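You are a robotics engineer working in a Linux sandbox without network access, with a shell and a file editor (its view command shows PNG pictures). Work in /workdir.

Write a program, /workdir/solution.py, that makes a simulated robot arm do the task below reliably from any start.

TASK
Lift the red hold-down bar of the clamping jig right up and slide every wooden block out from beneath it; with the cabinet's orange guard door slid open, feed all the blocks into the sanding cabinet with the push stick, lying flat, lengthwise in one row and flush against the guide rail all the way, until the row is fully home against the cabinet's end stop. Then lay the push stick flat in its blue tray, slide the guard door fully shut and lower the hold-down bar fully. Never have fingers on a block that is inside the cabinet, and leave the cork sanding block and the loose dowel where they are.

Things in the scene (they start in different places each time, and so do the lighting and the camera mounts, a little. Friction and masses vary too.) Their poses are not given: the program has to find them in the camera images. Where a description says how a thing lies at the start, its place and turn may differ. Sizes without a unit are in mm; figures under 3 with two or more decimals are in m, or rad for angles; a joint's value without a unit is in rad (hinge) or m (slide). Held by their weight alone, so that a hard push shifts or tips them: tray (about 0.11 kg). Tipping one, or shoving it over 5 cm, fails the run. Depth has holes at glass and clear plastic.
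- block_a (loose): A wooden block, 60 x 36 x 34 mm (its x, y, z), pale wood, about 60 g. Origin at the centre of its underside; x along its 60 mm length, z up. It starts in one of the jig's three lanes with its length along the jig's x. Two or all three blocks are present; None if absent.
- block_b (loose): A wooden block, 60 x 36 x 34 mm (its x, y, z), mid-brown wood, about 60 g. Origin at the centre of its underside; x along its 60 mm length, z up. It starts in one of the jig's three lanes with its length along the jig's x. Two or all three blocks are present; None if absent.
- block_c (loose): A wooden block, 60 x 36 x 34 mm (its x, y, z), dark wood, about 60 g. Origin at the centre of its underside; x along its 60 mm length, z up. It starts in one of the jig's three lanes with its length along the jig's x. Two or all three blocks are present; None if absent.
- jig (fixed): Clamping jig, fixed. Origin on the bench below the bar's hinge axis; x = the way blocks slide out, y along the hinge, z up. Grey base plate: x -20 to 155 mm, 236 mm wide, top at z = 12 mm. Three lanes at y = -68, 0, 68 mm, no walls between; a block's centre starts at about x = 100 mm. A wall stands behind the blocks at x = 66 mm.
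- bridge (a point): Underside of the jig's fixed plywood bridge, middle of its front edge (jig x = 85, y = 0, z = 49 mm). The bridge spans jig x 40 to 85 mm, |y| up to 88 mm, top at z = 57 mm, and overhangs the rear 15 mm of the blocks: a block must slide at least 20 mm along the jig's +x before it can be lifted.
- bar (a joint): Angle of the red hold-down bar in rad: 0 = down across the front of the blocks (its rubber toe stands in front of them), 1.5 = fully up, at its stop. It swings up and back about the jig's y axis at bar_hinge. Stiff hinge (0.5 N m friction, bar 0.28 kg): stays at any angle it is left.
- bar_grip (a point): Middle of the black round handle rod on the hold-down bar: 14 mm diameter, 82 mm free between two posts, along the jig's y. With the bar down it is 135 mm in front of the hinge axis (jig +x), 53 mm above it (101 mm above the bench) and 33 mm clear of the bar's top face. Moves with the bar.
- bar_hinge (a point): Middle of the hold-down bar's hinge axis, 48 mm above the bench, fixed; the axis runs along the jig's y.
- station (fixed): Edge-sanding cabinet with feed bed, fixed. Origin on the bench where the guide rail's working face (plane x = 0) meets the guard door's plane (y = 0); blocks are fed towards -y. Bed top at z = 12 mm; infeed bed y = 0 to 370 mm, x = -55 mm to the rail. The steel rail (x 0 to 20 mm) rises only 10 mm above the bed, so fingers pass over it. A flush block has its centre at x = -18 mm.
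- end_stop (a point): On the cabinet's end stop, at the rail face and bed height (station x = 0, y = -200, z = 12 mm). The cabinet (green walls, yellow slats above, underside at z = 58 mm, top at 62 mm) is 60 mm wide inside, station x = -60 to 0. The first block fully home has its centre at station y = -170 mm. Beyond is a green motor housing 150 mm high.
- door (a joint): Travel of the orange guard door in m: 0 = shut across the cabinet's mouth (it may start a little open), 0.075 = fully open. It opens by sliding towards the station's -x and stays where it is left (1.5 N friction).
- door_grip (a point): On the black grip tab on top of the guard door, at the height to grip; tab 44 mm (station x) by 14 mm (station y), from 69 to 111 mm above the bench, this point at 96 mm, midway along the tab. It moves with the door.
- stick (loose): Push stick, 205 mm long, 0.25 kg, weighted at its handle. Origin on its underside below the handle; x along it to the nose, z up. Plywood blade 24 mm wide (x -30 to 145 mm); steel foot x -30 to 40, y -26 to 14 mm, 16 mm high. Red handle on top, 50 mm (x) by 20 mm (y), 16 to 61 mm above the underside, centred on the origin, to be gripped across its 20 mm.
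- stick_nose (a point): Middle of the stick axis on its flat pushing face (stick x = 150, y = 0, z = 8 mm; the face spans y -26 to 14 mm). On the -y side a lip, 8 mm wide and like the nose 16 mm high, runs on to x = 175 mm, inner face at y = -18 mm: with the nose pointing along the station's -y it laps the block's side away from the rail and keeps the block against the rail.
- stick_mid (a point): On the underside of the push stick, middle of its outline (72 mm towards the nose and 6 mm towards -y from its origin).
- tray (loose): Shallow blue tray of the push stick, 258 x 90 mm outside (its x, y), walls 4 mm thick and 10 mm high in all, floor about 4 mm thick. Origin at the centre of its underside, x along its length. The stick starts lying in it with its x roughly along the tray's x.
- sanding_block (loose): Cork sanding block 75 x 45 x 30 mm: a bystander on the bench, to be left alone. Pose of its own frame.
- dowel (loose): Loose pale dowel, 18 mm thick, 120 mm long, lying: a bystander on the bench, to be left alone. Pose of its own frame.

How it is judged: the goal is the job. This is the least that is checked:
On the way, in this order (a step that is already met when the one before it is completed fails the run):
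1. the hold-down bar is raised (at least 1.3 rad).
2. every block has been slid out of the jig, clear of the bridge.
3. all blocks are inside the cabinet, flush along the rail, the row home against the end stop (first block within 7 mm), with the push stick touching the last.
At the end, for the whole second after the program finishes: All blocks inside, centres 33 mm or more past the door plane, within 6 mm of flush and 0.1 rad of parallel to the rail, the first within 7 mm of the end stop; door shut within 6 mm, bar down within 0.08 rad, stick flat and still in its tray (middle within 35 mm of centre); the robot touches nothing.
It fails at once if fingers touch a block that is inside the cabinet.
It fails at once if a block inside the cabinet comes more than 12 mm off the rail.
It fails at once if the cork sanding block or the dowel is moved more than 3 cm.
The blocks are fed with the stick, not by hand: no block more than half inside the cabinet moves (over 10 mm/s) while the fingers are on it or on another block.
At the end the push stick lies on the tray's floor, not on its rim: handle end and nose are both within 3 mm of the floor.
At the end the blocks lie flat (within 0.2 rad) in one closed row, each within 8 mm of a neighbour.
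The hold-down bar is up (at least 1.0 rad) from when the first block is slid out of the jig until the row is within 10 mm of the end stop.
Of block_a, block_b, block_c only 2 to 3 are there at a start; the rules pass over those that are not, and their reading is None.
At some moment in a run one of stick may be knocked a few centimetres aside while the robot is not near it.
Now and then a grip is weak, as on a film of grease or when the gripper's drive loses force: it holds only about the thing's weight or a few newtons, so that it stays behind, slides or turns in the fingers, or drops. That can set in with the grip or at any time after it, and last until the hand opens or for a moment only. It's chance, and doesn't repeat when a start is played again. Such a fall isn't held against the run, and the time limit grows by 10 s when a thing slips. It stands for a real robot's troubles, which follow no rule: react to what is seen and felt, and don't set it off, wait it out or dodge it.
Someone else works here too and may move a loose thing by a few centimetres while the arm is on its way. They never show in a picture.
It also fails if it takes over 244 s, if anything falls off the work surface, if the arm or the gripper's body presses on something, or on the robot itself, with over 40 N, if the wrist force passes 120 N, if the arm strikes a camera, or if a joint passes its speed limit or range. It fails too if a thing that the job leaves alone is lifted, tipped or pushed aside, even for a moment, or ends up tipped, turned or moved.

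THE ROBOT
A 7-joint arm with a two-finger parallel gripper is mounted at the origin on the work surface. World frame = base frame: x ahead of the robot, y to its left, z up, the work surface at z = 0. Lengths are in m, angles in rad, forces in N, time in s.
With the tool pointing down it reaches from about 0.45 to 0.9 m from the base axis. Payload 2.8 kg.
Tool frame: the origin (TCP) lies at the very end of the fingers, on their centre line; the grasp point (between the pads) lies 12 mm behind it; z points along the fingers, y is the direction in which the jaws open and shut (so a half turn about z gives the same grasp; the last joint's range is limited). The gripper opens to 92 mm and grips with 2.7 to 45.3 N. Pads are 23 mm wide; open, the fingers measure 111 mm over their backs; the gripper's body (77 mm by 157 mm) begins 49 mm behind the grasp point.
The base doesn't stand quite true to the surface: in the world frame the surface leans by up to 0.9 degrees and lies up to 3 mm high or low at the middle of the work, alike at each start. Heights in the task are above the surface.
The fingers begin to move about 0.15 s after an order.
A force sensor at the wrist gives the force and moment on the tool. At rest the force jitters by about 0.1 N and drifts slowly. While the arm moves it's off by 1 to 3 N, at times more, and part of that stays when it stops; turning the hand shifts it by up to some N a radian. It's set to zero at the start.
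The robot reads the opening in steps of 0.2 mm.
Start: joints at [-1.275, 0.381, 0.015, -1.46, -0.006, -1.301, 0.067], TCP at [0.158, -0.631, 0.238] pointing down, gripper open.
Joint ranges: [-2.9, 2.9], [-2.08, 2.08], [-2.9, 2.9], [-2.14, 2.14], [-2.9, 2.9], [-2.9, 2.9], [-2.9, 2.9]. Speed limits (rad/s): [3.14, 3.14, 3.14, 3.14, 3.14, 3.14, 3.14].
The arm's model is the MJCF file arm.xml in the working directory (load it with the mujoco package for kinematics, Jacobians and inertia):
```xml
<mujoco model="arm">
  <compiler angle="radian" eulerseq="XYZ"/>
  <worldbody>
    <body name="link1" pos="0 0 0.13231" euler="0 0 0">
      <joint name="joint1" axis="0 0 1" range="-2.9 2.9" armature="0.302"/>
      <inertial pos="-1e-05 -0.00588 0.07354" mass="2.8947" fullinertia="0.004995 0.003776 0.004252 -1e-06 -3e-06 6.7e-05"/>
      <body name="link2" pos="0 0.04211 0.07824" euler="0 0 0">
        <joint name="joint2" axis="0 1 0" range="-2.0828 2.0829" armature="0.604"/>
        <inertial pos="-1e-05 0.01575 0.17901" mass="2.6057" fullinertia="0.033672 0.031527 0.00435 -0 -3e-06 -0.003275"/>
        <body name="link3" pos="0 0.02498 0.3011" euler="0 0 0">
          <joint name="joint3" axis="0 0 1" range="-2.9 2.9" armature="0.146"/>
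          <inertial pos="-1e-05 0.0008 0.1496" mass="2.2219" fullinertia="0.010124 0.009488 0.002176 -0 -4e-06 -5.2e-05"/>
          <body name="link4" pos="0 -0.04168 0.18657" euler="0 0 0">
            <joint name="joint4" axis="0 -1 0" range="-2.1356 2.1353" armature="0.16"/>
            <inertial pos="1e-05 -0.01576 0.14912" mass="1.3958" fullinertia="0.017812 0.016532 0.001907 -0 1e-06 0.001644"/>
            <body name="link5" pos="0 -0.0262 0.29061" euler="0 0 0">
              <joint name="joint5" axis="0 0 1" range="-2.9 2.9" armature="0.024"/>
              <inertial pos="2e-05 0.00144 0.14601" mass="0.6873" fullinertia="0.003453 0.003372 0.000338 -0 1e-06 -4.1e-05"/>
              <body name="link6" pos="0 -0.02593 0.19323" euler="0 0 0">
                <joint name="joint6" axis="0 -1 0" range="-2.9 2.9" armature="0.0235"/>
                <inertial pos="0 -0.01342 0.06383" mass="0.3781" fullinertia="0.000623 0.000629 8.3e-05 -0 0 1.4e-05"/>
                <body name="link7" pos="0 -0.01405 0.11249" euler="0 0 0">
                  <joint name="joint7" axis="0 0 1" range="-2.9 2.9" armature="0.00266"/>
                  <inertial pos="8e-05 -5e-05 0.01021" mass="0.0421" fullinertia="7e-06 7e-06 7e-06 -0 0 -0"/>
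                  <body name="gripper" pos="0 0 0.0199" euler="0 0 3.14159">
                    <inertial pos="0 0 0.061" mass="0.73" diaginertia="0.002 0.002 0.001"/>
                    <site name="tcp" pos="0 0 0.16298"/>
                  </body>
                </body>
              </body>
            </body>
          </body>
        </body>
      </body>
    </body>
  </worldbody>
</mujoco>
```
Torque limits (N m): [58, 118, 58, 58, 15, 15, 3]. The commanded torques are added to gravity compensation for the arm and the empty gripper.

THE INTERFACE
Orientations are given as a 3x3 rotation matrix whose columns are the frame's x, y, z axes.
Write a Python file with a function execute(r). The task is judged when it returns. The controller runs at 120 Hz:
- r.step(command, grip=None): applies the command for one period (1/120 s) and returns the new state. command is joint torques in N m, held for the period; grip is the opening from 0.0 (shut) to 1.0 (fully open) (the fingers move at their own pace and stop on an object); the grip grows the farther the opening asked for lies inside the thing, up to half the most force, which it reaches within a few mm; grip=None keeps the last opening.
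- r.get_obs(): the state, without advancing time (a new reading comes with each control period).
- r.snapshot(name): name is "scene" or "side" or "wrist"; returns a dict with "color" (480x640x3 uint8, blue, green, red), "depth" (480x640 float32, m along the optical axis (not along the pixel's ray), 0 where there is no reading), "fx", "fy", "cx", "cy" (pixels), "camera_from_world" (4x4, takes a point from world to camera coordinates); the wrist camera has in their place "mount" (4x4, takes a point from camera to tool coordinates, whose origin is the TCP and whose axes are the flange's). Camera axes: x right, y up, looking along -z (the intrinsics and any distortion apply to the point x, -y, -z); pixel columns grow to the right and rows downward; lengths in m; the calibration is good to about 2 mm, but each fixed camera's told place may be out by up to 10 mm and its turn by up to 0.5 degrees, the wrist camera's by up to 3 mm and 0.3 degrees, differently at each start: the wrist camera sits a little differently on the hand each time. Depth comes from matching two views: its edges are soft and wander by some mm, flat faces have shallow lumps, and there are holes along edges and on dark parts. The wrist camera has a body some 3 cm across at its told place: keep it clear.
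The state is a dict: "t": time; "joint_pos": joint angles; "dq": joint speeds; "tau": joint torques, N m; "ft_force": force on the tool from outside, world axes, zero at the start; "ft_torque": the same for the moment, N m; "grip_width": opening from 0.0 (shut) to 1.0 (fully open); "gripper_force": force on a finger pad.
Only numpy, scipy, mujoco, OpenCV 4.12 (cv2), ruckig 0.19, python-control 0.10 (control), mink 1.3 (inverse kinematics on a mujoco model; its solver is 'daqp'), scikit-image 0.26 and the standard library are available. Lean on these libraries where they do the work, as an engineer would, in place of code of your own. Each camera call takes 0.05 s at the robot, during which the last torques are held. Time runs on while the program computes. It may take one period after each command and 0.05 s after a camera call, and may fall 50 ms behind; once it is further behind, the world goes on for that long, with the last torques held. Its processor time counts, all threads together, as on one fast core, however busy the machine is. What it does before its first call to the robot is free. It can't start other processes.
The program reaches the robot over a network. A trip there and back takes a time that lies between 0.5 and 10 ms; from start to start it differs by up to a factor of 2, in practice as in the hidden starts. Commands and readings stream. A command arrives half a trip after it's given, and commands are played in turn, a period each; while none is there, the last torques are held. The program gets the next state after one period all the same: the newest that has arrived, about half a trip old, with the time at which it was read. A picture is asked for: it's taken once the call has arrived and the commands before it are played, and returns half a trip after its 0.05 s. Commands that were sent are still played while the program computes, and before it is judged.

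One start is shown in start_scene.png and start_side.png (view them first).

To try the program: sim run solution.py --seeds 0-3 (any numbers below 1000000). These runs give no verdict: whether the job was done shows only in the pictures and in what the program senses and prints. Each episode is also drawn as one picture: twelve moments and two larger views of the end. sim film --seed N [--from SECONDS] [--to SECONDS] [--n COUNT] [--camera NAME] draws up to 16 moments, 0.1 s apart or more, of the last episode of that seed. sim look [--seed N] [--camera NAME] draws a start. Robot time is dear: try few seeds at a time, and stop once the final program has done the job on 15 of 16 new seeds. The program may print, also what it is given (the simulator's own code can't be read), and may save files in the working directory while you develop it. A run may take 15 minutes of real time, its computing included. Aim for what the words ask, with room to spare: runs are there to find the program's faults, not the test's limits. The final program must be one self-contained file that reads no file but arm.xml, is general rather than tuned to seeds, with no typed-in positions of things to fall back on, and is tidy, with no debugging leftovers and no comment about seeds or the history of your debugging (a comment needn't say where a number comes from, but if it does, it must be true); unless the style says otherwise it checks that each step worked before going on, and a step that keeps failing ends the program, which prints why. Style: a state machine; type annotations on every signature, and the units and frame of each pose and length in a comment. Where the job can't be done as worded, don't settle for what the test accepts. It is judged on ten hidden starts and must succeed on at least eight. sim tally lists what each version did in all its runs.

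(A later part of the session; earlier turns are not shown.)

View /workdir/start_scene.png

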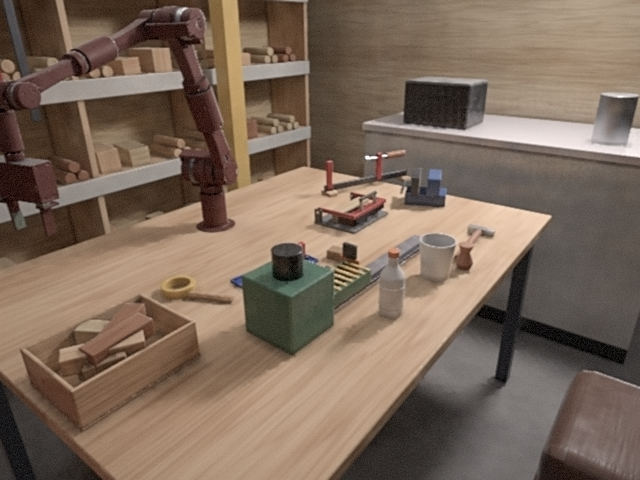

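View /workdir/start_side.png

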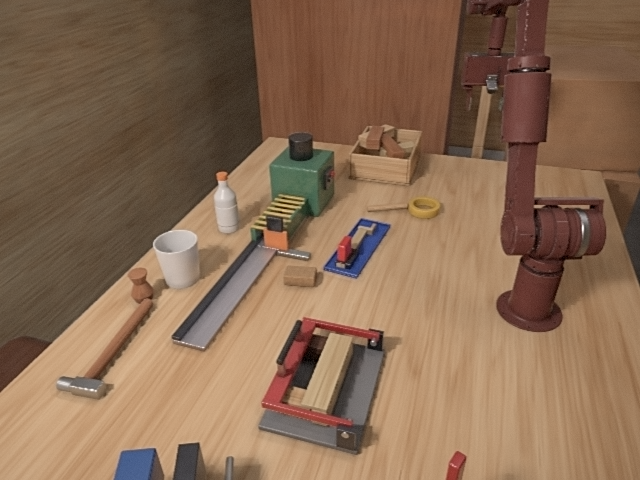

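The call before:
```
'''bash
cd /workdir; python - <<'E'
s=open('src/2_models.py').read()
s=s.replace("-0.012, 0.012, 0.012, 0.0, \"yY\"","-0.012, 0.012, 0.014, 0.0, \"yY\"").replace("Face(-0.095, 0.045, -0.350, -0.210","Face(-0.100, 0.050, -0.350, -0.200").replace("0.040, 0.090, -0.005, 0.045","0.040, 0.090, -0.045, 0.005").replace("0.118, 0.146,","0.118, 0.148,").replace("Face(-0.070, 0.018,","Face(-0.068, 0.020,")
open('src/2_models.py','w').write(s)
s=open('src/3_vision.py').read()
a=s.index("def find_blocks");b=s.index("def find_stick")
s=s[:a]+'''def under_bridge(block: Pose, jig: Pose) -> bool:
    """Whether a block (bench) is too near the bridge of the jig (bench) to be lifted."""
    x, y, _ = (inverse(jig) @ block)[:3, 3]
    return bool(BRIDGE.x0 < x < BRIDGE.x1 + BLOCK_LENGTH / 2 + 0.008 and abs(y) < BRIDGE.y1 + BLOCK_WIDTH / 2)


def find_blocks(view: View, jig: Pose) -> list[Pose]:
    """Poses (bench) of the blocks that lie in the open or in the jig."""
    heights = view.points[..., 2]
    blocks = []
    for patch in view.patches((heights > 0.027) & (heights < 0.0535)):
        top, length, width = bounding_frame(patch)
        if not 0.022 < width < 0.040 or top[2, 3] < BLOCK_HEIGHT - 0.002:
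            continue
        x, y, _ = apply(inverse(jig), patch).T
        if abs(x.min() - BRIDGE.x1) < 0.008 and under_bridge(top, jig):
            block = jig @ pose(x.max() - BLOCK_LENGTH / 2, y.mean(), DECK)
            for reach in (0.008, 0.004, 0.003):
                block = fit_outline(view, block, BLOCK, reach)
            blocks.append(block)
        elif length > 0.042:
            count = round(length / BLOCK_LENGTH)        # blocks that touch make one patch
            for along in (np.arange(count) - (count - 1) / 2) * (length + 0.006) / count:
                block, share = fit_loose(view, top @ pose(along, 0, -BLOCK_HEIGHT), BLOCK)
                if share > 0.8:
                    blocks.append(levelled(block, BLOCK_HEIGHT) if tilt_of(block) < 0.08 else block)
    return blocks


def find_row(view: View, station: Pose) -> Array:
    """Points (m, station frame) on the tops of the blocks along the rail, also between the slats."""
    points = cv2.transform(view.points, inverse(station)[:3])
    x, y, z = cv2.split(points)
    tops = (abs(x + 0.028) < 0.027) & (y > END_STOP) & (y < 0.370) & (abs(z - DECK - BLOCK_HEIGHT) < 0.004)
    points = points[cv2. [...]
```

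```text
seed 0: stopped at 244.01 s: out of time (244.01 s, 1.81 s of it while the program computed)
  peaks (forces smoothed over 0.04 s; joint_speed as a share of its limit): {'wrist_N': 26.31, 'joint_speed': 0.48}; upsets: ['stick knocked at 42.0 s']
    Traceback (most recent call last):
      File "/workdir/dbg.py", line 1397, in execute
        try: j.run()
             ~~~~~^^
      File "/workdir/dbg.py", line 886, in run
        following = step()
      File "/workdir/dbg.py", line 1378, in g
        try: x=f(*a,**k)
               ~^^^^^^^^
      File "/workdir/dbg.py", line 1325, in stow_stick
        self.slide_stick(in_tray(0.0, 0.025), 0.12, 12.0)
        ~~~~~~~~~~~~~~~~^^^^^^^^^^^^^^^^^^^^^^^^^^^^^^^^^
      File "/workdir/dbg.py", line 1272, in slide_stick
        if self.arm.move(self.holding_at(stick), speed,
           ~~~~~~~~~~~~~^^^^^^^^^^^^^^^^^^^^^^^^^^^^^^^
      File "/workdir/dbg.py", line 265, in move
        return self.follow(path, speed, stop)
               ~~~~~~~~~~~^^^^^^^^^^^^^^^^^^^
      File "/workdir/dbg.py", line 249, in follow
        self.servo(path(profile.at_time(clock)[0][0]))
        ~~~~~~~~~~^^^^^^^^^^^^^^^^^^^^^^^^^^^^^^^^^^^^
      File "/workdir/dbg.py", line 203, in servo
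        self.send(inertia @ accel + self.data.qfrc_bias + friction + spring + self.integral + damping)
        ~~~~~~~~~^^^^^^^^^^^^^^^^^^^^^^^^^^^^^^^^^^^^^^^^^^^^^^^^^^^^^^^^^^^^^^^^^^^^^^^^^^^^^^^^^^^^^
      File "/workdir/dbg.py", line 206, in send
        self.previous, self.state = self.state, self.robot.step(torques, self.opening / JAW_SPAN)
                                                ~~~~~~~~~~~~~~~^^^^^^^^^^^^^^^^^^^^^^^^^^^^^^^^^^
      File "/workdir/dbg.py", line 1368, in step
        o=r.step(u,g);a=J[0].arm;log.append(np.r_[o['t'],o['joint_pos'],a.angles-DT*a.speeds,o['ft_force'],o['ft_torque'],o['grip_width']*92,o['gripper_force'],u]);return o
    Over: ended
    
    During handling of the above exception, another exception occurred:
    
    Traceback (most recent call last):
      File "/workdir/dbg.py", line 1401, in execute
        _p.dump(dict(shots=shots,log=np.array(log),jig=getattr(j,'jig',None),station=getattr(j,'station',None),tray=getattr(j,'tray',None),bench=j.arm.bench,kept=j.heights.kept,seen=j.heights.seen),open(f'data/{k}.pkl','wb'))
        ~~~~~~~^^^^^^^^^^^^^^^^^^^^^^^^^^^^^^^^^^^^^^^^^^^^^^^^^^^^^^^^^^^^^^^^^^^^^^^^^^^^^^^^^^^^^^^^^^^^^^^^^^^^^^^^^^^^^^^^^^^^^^^^^^^^^^^^^^^^^^^^^^^^^^^^^^^^^^^^^^^^^^^^^^^^^^^^^^^^^^^^^^^^^^^^^^^^^^^^^^^^^^^^^^^^^^^^^^
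    OSError: [Errno 27] File too large
    109.7 s: the stick does not lie right in its tray.
    125.7 s: the stick does not lie right in its tray.
    141.4 s: the stick does not lie right in its tray.
    157.0 s: the stick does not lie right in its tray.
    172.5 s: the stick does not lie right in its tray.
    188.0 s: the stick does not lie right in its tray.
    203.6 s: the stick does not lie right in its tray.
    219.2 s: the stick does not lie right in its tray.
    234.6 s: the stick does not lie right in its tray.
    id 2e4a29
1 run
seed 0 drawn, picture: /workdir/pics/film_6_0.png
0.0 == survey
0.0 search [350. 310.   0.  -5.   0.] 0.50
0.0 search [346.  310.3   0.   -5.    0. ] 0.63
0.0 search [660. -20.   0.   0.   0.] 0.75
0.0 search [660.  -24.    0.    1.5   0. ] 0.77
0.0 search [ 420. -200.    0.  100.    0.] 0.43
0.0 search [ 421.4 -207.9    0.   100.     0. ] 0.46
10.2 search [664.5 -43.9   0.    1.5   0. ] 0.93
10.2 search [348.7 307.1   0.   -7.    0. ] 0.65
10.2 register [351.6 307.7   0.   -7.1   0. ] [667.4 -41.5   0.    1.3   0. ] [-0.9  2.1  0.6 -0.3  0.1]
10.2 == raise_bar
11.1 see_bar 0.024
13.9 grasp w 13.7 f 22.6 F[-0.  -0.2 -2. ]
18.7 see_bar 1.508
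18.7 == choose_block
21.4 find_blocks J[100.3  -3.5  12.   -1.3   0. ] J[ 99.5 -65.3  12.   -0.3   0. ]
21.4 == take_block
25.3 grasp w 35.9 f 22.6 F[-0.2 -0.   0.6]
26.2 slipped False [-3.5  0.  17.5] pitch 0.0 at [-182.6  272.3   10.9   -8.4    0.2]
26.2 == lay_block
26.2 plan_carry [482.4 226.2 166.   -7.2] [546.  118.8 166.  -52.7] [632.   22.2 166.  -88.7]
27.7 slipped False [-3.6  0.  17.5] pitch 0.0 at [-182.8  272.4  148.1   -8.4    0. ]
30.9 slipped False [-3.5  0.  17.6] pitch 0.0 at [-33.7  69.8 148.3 -89.9   0.1]
34.2 press False F[-0.5 -0.2  0.1] tool [-17.2  52.4  32.5 -90.1 179.8] held [-17.2  55.9  14.9 -90.1   0.2]
34.9 press False F[-0.4  0.5 -0.1] tool [-17.3  53.2  28.6 -89.9 179.9] held [-17.3  56.7  11.1 -89.9   0.1]
36.2 == choose_block
38.1 find_blocks [-17.9  58.   11.5  89.8   0. ]
41.2 find_blocks J[100.4  -3.5  12.   -0.7   0. ]
41.2 == take_block
44.8 grasp w 35.9 f 22.7 F[-0.1 -0.1  0.7]
45.7 slipped False [-4.   0.  17.5] pitch 0.0 at [-173.4  332.8   10.8   -8.4    0.2]
45.7 == lay_block
45.8 plan_carry [490.6 286.9 237.6  -7.1] [559.2 154.1 237.6 -57.6] [630.5  87.7 237.6 -88.7]
47.8 slipped False [-3.8 -0.  17.5] pitch 0.0 at [-173.5  332.9  219.8   -8.3    0. ]
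51.0 slipped False [-4.  -0.  17.5] pitch 0.0 at [-33.9 135.8 220.  -89.9   0.1]
55.5 press False F[-0.4 -0.2  0.2] tool [-17.2 117.6  32.5 -89.9 179.8] held [-17.2 121.5  15.  -89.9   0.2]
56.1 press False F[ 0.1  0.1 -0.3] tool [-17.2 118.2  28.8 -89.9 180. ] held [-17.2 122.2  11.2 -89.9   0. ]
57.5 == choose_block
61.1 find_blocks [-17.5 122.1  11.6  89.7   0. ] [-17.7  58.   11.5  89.6   0. ]
61.1 == open_door
63.6 see_door [-36.6   1.2]
67.5 grasp w 13.9 f 22.7 F[-0.2 -0.8  0.6]
69.2 press True F[ 6.  -0.1 -1.1] tool [-104.3    0.7   84.1   -0.   179.5] held [-108.1    0.7   66.5   -0.     0.5]
73.3 see_door [-105.1    1.8]
73.3 find_blocks [-17.7 121.1  11.6  89.    0. ] [-17.9  57.1  11.7  89.5   0. ]
73.3 == take_stick
76.6 find_stick [ 435.3 -190.8    3.5  -83.4    0. ] tray [-14.4  16.7   3.5  -3.4   0. ]
80.5 grasp w 20.0 f 22.6 F[ 0.5 -0.1 -0. ]
80.5 == feed
80.5 plan_carry [ 436.1 -194.8  258.   -83.5] [441.3 100.  258.  -98.6] [632.  294.9 258.  -88.7]
82.5 slipped False [-3.1  0.  29. ] pitch -0.1 at [-234.7 -144.8  228.6  -84.7    0.1]
86.0 slipped False [-3.1  0.  29.2] pitch -0.2 at [-28.9 341.2 228.7 -89.9   0.2]
94.6 press True F[-0.2  7.2  2.1] tool [-18.6  67.5  43.2 -89.9 179.4] held [-18.6  70.9  14.  -89.9   0.4]
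95.1 slipped False [-3.2  0.  29.2] pitch -0.1 at [-18.6  70.8  14.  -90.    0.2]
95.1 == stow_stick
97.0 slipped False [-3.   0.  29.1] pitch -0.1 at [-23.9 219.7  14.1 -90.    0. ]
97.1 plan_carry [638.7 174.5 259.1 -88.8] [443.8  91.1 259.1 -98.3] [ 411.9 -119.2  259.1  -80. ]
99.1 slipped False [-2.9  0.  29.2] pitch -0.2 at [-24.2 219.7 229.6 -90.    0.1]
102.6 slipped False [-3.1  0.  29. ] pitch -0.2 at [-256.6  -67.1  230.2  -81.1    0.1]
102.9 search [ 424.4 -178.9    0.   -86.     0. ] 0.31
102.9 search [ 423.8 -170.9    0.   -84.5    0. ] 0.33
102.9 find_tray [ 423.8 -170.9    0.   -84.5    0. ]
105.7 press True F[0.1 0.7 4.2] tool [-245.6  -54.9   37.6  -86.1  179.7] held [-245.8  -51.6    8.6  -86.1    0.1]
107.1 == check_stick
109.7 find_stick [422.6 -98.6   5.9 -84.7  12.8] tray [-72.1   5.7   5.9  -0.2  12.8]
109.7 search [ 431.1 -246.6    0.   -84.5    0. ] 0.53
109.7 search [ 429.8 -243.7    0.   -84.5    0. ] 0.57
109.7 find_tray [ 429.8 -243.7    0.   -84.5    0. ]
109.7 == take_stick
111.7 find_stick [422.4 -98.8   6.  -84.6  12.8] tray [-144.9    6.5    6.    -0.1   12.8]
115.5 grasp w 20.0 f 22.6 F[-0.1  0.1  1.1]
115.5 == stow_stick
115.5 plan_carry [ 423.4 -102.7  227.2  -84.8] [ 424.4 -101.2  227.2  -86.2] [ 427.4 -155.5  227.2  -84.5]
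117.3 slipped False [-4.4  0.  29.1] pitch 0.6 at [-244.8  -52.5  197.6  -86.1    0.6]
118.8 slipped False [-4.6  0.  29.1] pitch 0.8 at [-241.7 -103.1  198.   -85.5    0.7]
119.0 search [ 428.8 -191.5    0.   -84.5    0. ] 0.33
119.0 search [ 426.1 -193.8    0.   -84.5    0. ] 0.35
119.0 find_tray [ 426.1 -193.8    0.   -84.5    0. ]
121.6 press True F[0.2 0.5 4.4] tool [-243.4  -80.1   37.5  -85.8  179.1] held [-243.6  -76.     8.3  -85.8    0.1]
123.0 == check_stick
125.7 find_stick [ 424.8 -121.8    9.3  -84.9    1.9] tray [-71.8   5.7   9.3  -0.4   1.9]
125.7 search [ 431.  -245.6    0.   -84.5    0. ] 0.59
125.7 search [ 429.8 -243.7    0.   -84.5    0. ] 0.63
125.7 find_tray [ 429.8 -243.7    0.   -84.5    0. ]
125.7 == take_stick
127.8 find_stick [ 425.2 -121.6    9.3  -84.9    1.8] tray [-122.     7.     9.3   -0.4    1.8]
131.7 grasp w 20.0 f 22.6 F[0.1 0.1 0.8]
131.7 == stow_stick
131.7 plan_carry [ 426.  -125.7  227.2  -84.9] [ 426.7 -140.6  227.2  -84.7] [ 427.4 -155.5  227.2  -84.5]
133.6 slipped False [-3.7  0.  29.1] pitch 0.0 at [-243.6  -74.9  197.7  -86.2    0.1]
134.5 slipped False [-3.6  0.  29.1] pitch 0.1 at [-242.1 -104.5  197.9  -85.6    0.1]
134.7 search [ 428.8 -191.5    0.   -84.5    0. ] 0.32
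134.7 search [ 426.1 -193.8    0.   -84.5    0. ] 0.34
134.7 find_tray [ 426.1 -193.8    0.   -84.5    0. ]
137.4 press True F[-0.5  0.7  5.2] tool [-243.8  -78.6   37.6  -85.8  180. ] held [-244.1  -75.     8.6  -85.8    0. ]
138.8 == check_stick
141.4 find_stick [ 424.3 -122.     9.3  -84.6    1.8] tray [-71.7   5.1   9.3  -0.1   1.8]
141.4 search [ 431.  -245.6    0.   -84.5    0. ] 0.58
141.4 search [ 429.8 -243.7    0.   -84.5    0. ] 0.62
141.4 find_tray [ 429.8 -243.7    0.   -84.5    0. ]
141.4 == take_stick
143.5 find_stick [ 424.4 -122.     9.3  -84.6    1.9] tray [-121.7    6.2    9.3   -0.1    1.9]
147.4 grasp w 20.0 f 22.6 F[-0.1 -0.1  0.5]
147.4 == stow_stick
147.4 plan_carry [ 425.3 -126.2  227.2  -84.7] [ 426.3 -140.9  227.2  -84.6] [ 427.4 -155.5  227.2  -84.5]
149.3 slipped False [-3.8  0.  29.1] pitch 0.0 at [-244.3  -75.2  197.8  -85.9    0.1]
150.1 slipped False [-3.8  0.  29.1] pitch -0.0 at [-242.2 -104.2  197.9  -85.6    0.1]
150.4 search [ 428.8 -191.5    0.   -84.5    0. ] 0.32
150.4 search [ 426.4 -197.8    0.   -84.5    0. ] 0.34
150.4 find_tray [ 426.4 -197.8    0.   -84.5    0. ]
152.9 press True F[0.1 0.8 4.2] tool [-243.4  -82.8   37.6  -86.   179.9] held [-243.6  -78.9    8.5  -86.     0. ]
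154.3 == check_stick
157.0 find_stick [ 424.6 -126.     9.2  -84.4    1.8] tray [-71.6   5.1   9.2   0.1   1.8]
157.0 search [ 431.  -245.6    0.   -84.5    0. ] 0.59
157.0 search [ 429.8 -243.7    0.   -84.5    0. ] 0.63
157.0 find_tray [ 429.8 -243.7    0.   -84.5    0. ]
157.0 == take_stick
159.0 find_stick [ 424.8 -125.9    9.2  -84.5    1.8] tray [-117.7    6.3    9.2    0.     1.8]
162.9 grasp w 20.0 f 22.6 F[ 0.4 -0.4  0.3]
162.9 == stow_stick
162.9 plan_carry [ 425.6 -130.1  227.2  -84.5] [ 426.5 -142.8  227.2  -84.5] [ 427.4 -155.5  227.2  -84.5]
164.8 slipped False [-3.8  0.  29.1] pitch 0.0 at [-244.   -79.1  197.7  -85.7    0.1]
165.6 slipped False [-3.6  0.  29.1] pitch -0.0 at [-242.2 -104.6  197.9  -85.7    0.1]
165.9 search [ 428.8 -191.5    0.   -84.5    0. ] 0.32
165.9 search [ 426.1 -193.8    0.   -84.5    0. ] 0.34
165.9 find_tray [ 426.1 -193.8    0.   -84.5    0. ]
168.4 press True F[-0.1  1.   5.2] tool [-243.7  -78.6   37.6  -86.   179.9] held [-243.9  -75.     8.5  -86.     0. ]
169.8 == check_stick
172.5 find_stick [ 424.3 -121.8    9.3  -84.4    1.8] tray [-71.9   5.2   9.3   0.1   1.8]
172.5 search [ 431.  -245.6    0.   -84.5    0. ] 0.59
172.5 search [ 429.8 -243.7    0.   -84.5    0. ] 0.62
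172.5 find_tray [ 429.8 -243.7    0.   -84.5    0. ]
172.5 == take_stick
174.6 find_stick [ 424.3 -121.8    9.3  -84.4    1.8] tray [-121.9    6.2    9.3    0.1    1.8]
178.4 grasp w 20.0 f 22.6 F[ 0.2 -0.3  0.7]
178.4 == stow_stick
178.4 plan_carry [ 425.2 -126.   227.2  -84.5] [ 426.3 -140.8  227.2  -84.5] [ 427.4 -155.5  227.2  -84.5]
180.3 slipped False [-3.8  0.  29. ] pitch 0.0 at [-244.4  -75.   197.8  -85.7    0.1]
181.1 slipped False [-3.8  0.  29.1] pitch -0.0 at [-242.2 -104.3  197.9  -85.6    0.1]
181.4 search [ 428.8 -191.5    0.   -84.5    0. ] 0.32
181.4 search [ 426.1 -193.8    0.   -84.5    0. ] 0.34
181.4 find_tray [ 426.1 -193.8    0.   -84.5    0. ]
184.0 press True F[-0.   0.6  4.2] tool [-243.7  -78.7   37.6  -86.   179.9] held [-243.9  -74.9    8.5  -86.     0.1]
185.3 == check_stick
188.0 find_stick [ 424.  -121.9    9.3  -84.3    1.8] tray [-71.8   4.8   9.3   0.2   1.8]
188.0 search [ 431.  -245.6    0.   -84.5    0. ] 0.59
188.0 search [ 429.8 -243.7    0.   -84.5    0. ] 0.62
188.0 find_tray [ 429.8 -243.7    0.   -84.5    0. ]
188.0 == take_stick
190.1 find_stick [ 424.2 -121.9    9.3  -84.4    1.8] tray [-121.8    6.1    9.3    0.1    1.8]
193.9 grasp w 20.0 f 22.6 F[-0.3  0.2  0.5]
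193.9 == stow_stick
194.0 plan_carry [ 425.1 -126.1  227.2  -84.4] [ 426.2 -140.8  227.2  -84.5] [ 427.4 -155.5  227.2  -84.5]
195.8 slipped False [-3.7  0.  29.1] pitch -0.0 at [-244.5  -75.2  197.8  -85.6    0. ]
196.7 slipped False [-3.9  0.  29.1] pitch 0.0 at [-242.2 -104.1  197.9  -85.6    0.1]
197.0 search [ 428.8 -191.5    0.   -84.5    0. ] 0.32
197.0 search [ 426.6 -199.8    0.   -84.5    0. ] 0.34
197.0 find_tray [ 426.6 -199.8    0.   -84.5    0. ]
199.5 press True F[0.1 0.6 5. ] tool [-243.2  -84.9   37.6  -85.9  180. ] held [-243.5  -81.     8.5  -85.9    0. ]
200.9 == check_stick
203.6 find_stick [ 425.1 -128.3    9.1  -84.4    1.8] tray [-71.4   5.4   9.1   0.1   1.8]
203.6 search [ 430.8 -243.6    0.   -84.5    0. ] 0.58
203.6 search [ 429.8 -243.7    0.   -84.5    0. ] 0.63
203.6 find_tray [ 429.8 -243.7    0.   -84.5    0. ]
203.6 == take_stick
205.6 find_stick [ 425.  -128.2    9.1  -84.4    1.8] tray [-115.4    6.3    9.1    0.1    1.8]
209.5 grasp w 20.0 f 22.6 F[-0.3 -0.2  0.7]
209.5 == stow_stick
209.5 plan_carry [ 425.9 -132.5  227.2  -84.5] [ 426.7 -144.   227.2  -84.5] [ 427.4 -155.5  227.2  -84.5]
211.4 slipped False [-3.9  0.  29.1] pitch -0.0 at [-243.8  -81.4  197.7  -85.7    0. ]
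212.2 slipped False [-3.8  0.  29.1] pitch -0.1 at [-242.2 -104.3  197.8  -85.7    0.1]
212.5 search [ 428.8 -191.5    0.   -84.5    0. ] 0.32
212.5 search [ 426.1 -193.8    0.   -84.5    0. ] 0.34
212.5 find_tray [ 426.1 -193.8    0.   -84.5    0. ]
215.1 press True F[-0.2  0.5  4.1] tool [-243.6  -78.9   37.6  -86.   179.9] held [-243.9  -75.1    8.5  -86.     0. ]
216.5 == check_stick
219.2 find_stick [ 424.5 -121.9    9.3  -84.8    1.8] tray [-71.7   5.3   9.3  -0.3   1.8]
219.2 search [ 431.  -245.6    0.   -84.5    0. ] 0.59
219.2 search [ 429.8 -243.7    0.   -84.5    0. ] 0.62
219.2 find_tray [ 429.8 -243.7    0.   -84.5    0. ]
219.2 == take_stick
221.2 find_stick [ 424.5 -122.     9.3  -84.7    1.9] tray [-121.7    6.3    9.3   -0.2    1.9]
225.0 grasp w 20.0 f 22.6 F[-0.2  0.2  0.5]
225.0 == stow_stick
225.0 plan_carry [ 425.3 -126.2  227.2  -84.7] [ 426.3 -140.9  227.2  -84.6] [ 427.4 -155.5  227.2  -84.5]
226.9 slipped False [-3.8  0.  29.1] pitch -0.0 at [-244.3  -75.2  197.7  -85.9    0.1]
227.7 slipped False [-4.  0. 29.] pitch 0.0 at [-242.2 -104.1  198.   -85.6    0.1]
228.0 search [ 428.8 -191.5    0.   -84.5    0. ] 0.33
228.0 search [ 426.1 -193.8    0.   -84.5    0. ] 0.34
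228.0 find_tray [ 426.1 -193.8    0.   -84.5    0. ]
230.6 press True F[-0.3  0.4  4.4] tool [-243.7  -78.9   37.6  -86.   180. ] held [-244.   -74.9    8.6  -86.     0.1]
231.9 == check_stick
234.6 find_stick [ 424.  -122.2    9.3  -84.4    1.8] tray [-71.5   4.8   9.3   0.1   1.8]
234.6 search [ 431.  -245.6    0.   -84.5    0. ] 0.58
234.6 search [ 429.8 -243.7    0.   -84.5    0. ] 0.62
234.6 find_tray [ 429.8 -243.7    0.   -84.5    0. ]
234.6 == take_stick
236.7 find_stick [ 424.4 -122.2    9.3  -84.6    1.8] tray [-121.5    6.2    9.3   -0.1    1.8]
240.6 grasp w 20.0 f 22.6 F[ 0.  -0.2  0.5]
240.6 == stow_stick
240.6 plan_carry [ 425.3 -126.4  227.2  -84.6] [ 426.3 -141.   227.2  -84.6] [ 427.4 -155.5  227.2  -84.5]
242.4 slipped False [-3.8  0.  29. ] pitch 0.0 at [-244.3  -75.4  197.8  -85.8    0.1]
243.3 slipped False [-3.9  0.  29. ] pitch 0.0 at [-242.2 -104.2  197.9  -85.6    0.1]
243.6 search [ 428.8 -191.5    0.   -84.5    0. ] 0.32
243.6 search [ 426.1 -193.8    0.   -84.5    0. ] 0.34
243.6 find_tray [ 426.1 -193.8    0.   -84.5    0. ]
/dev/vda        252G  1.9G   80G   3% /

real	9m37.126s
user	0m0.065s
sys	0m0.035s
```

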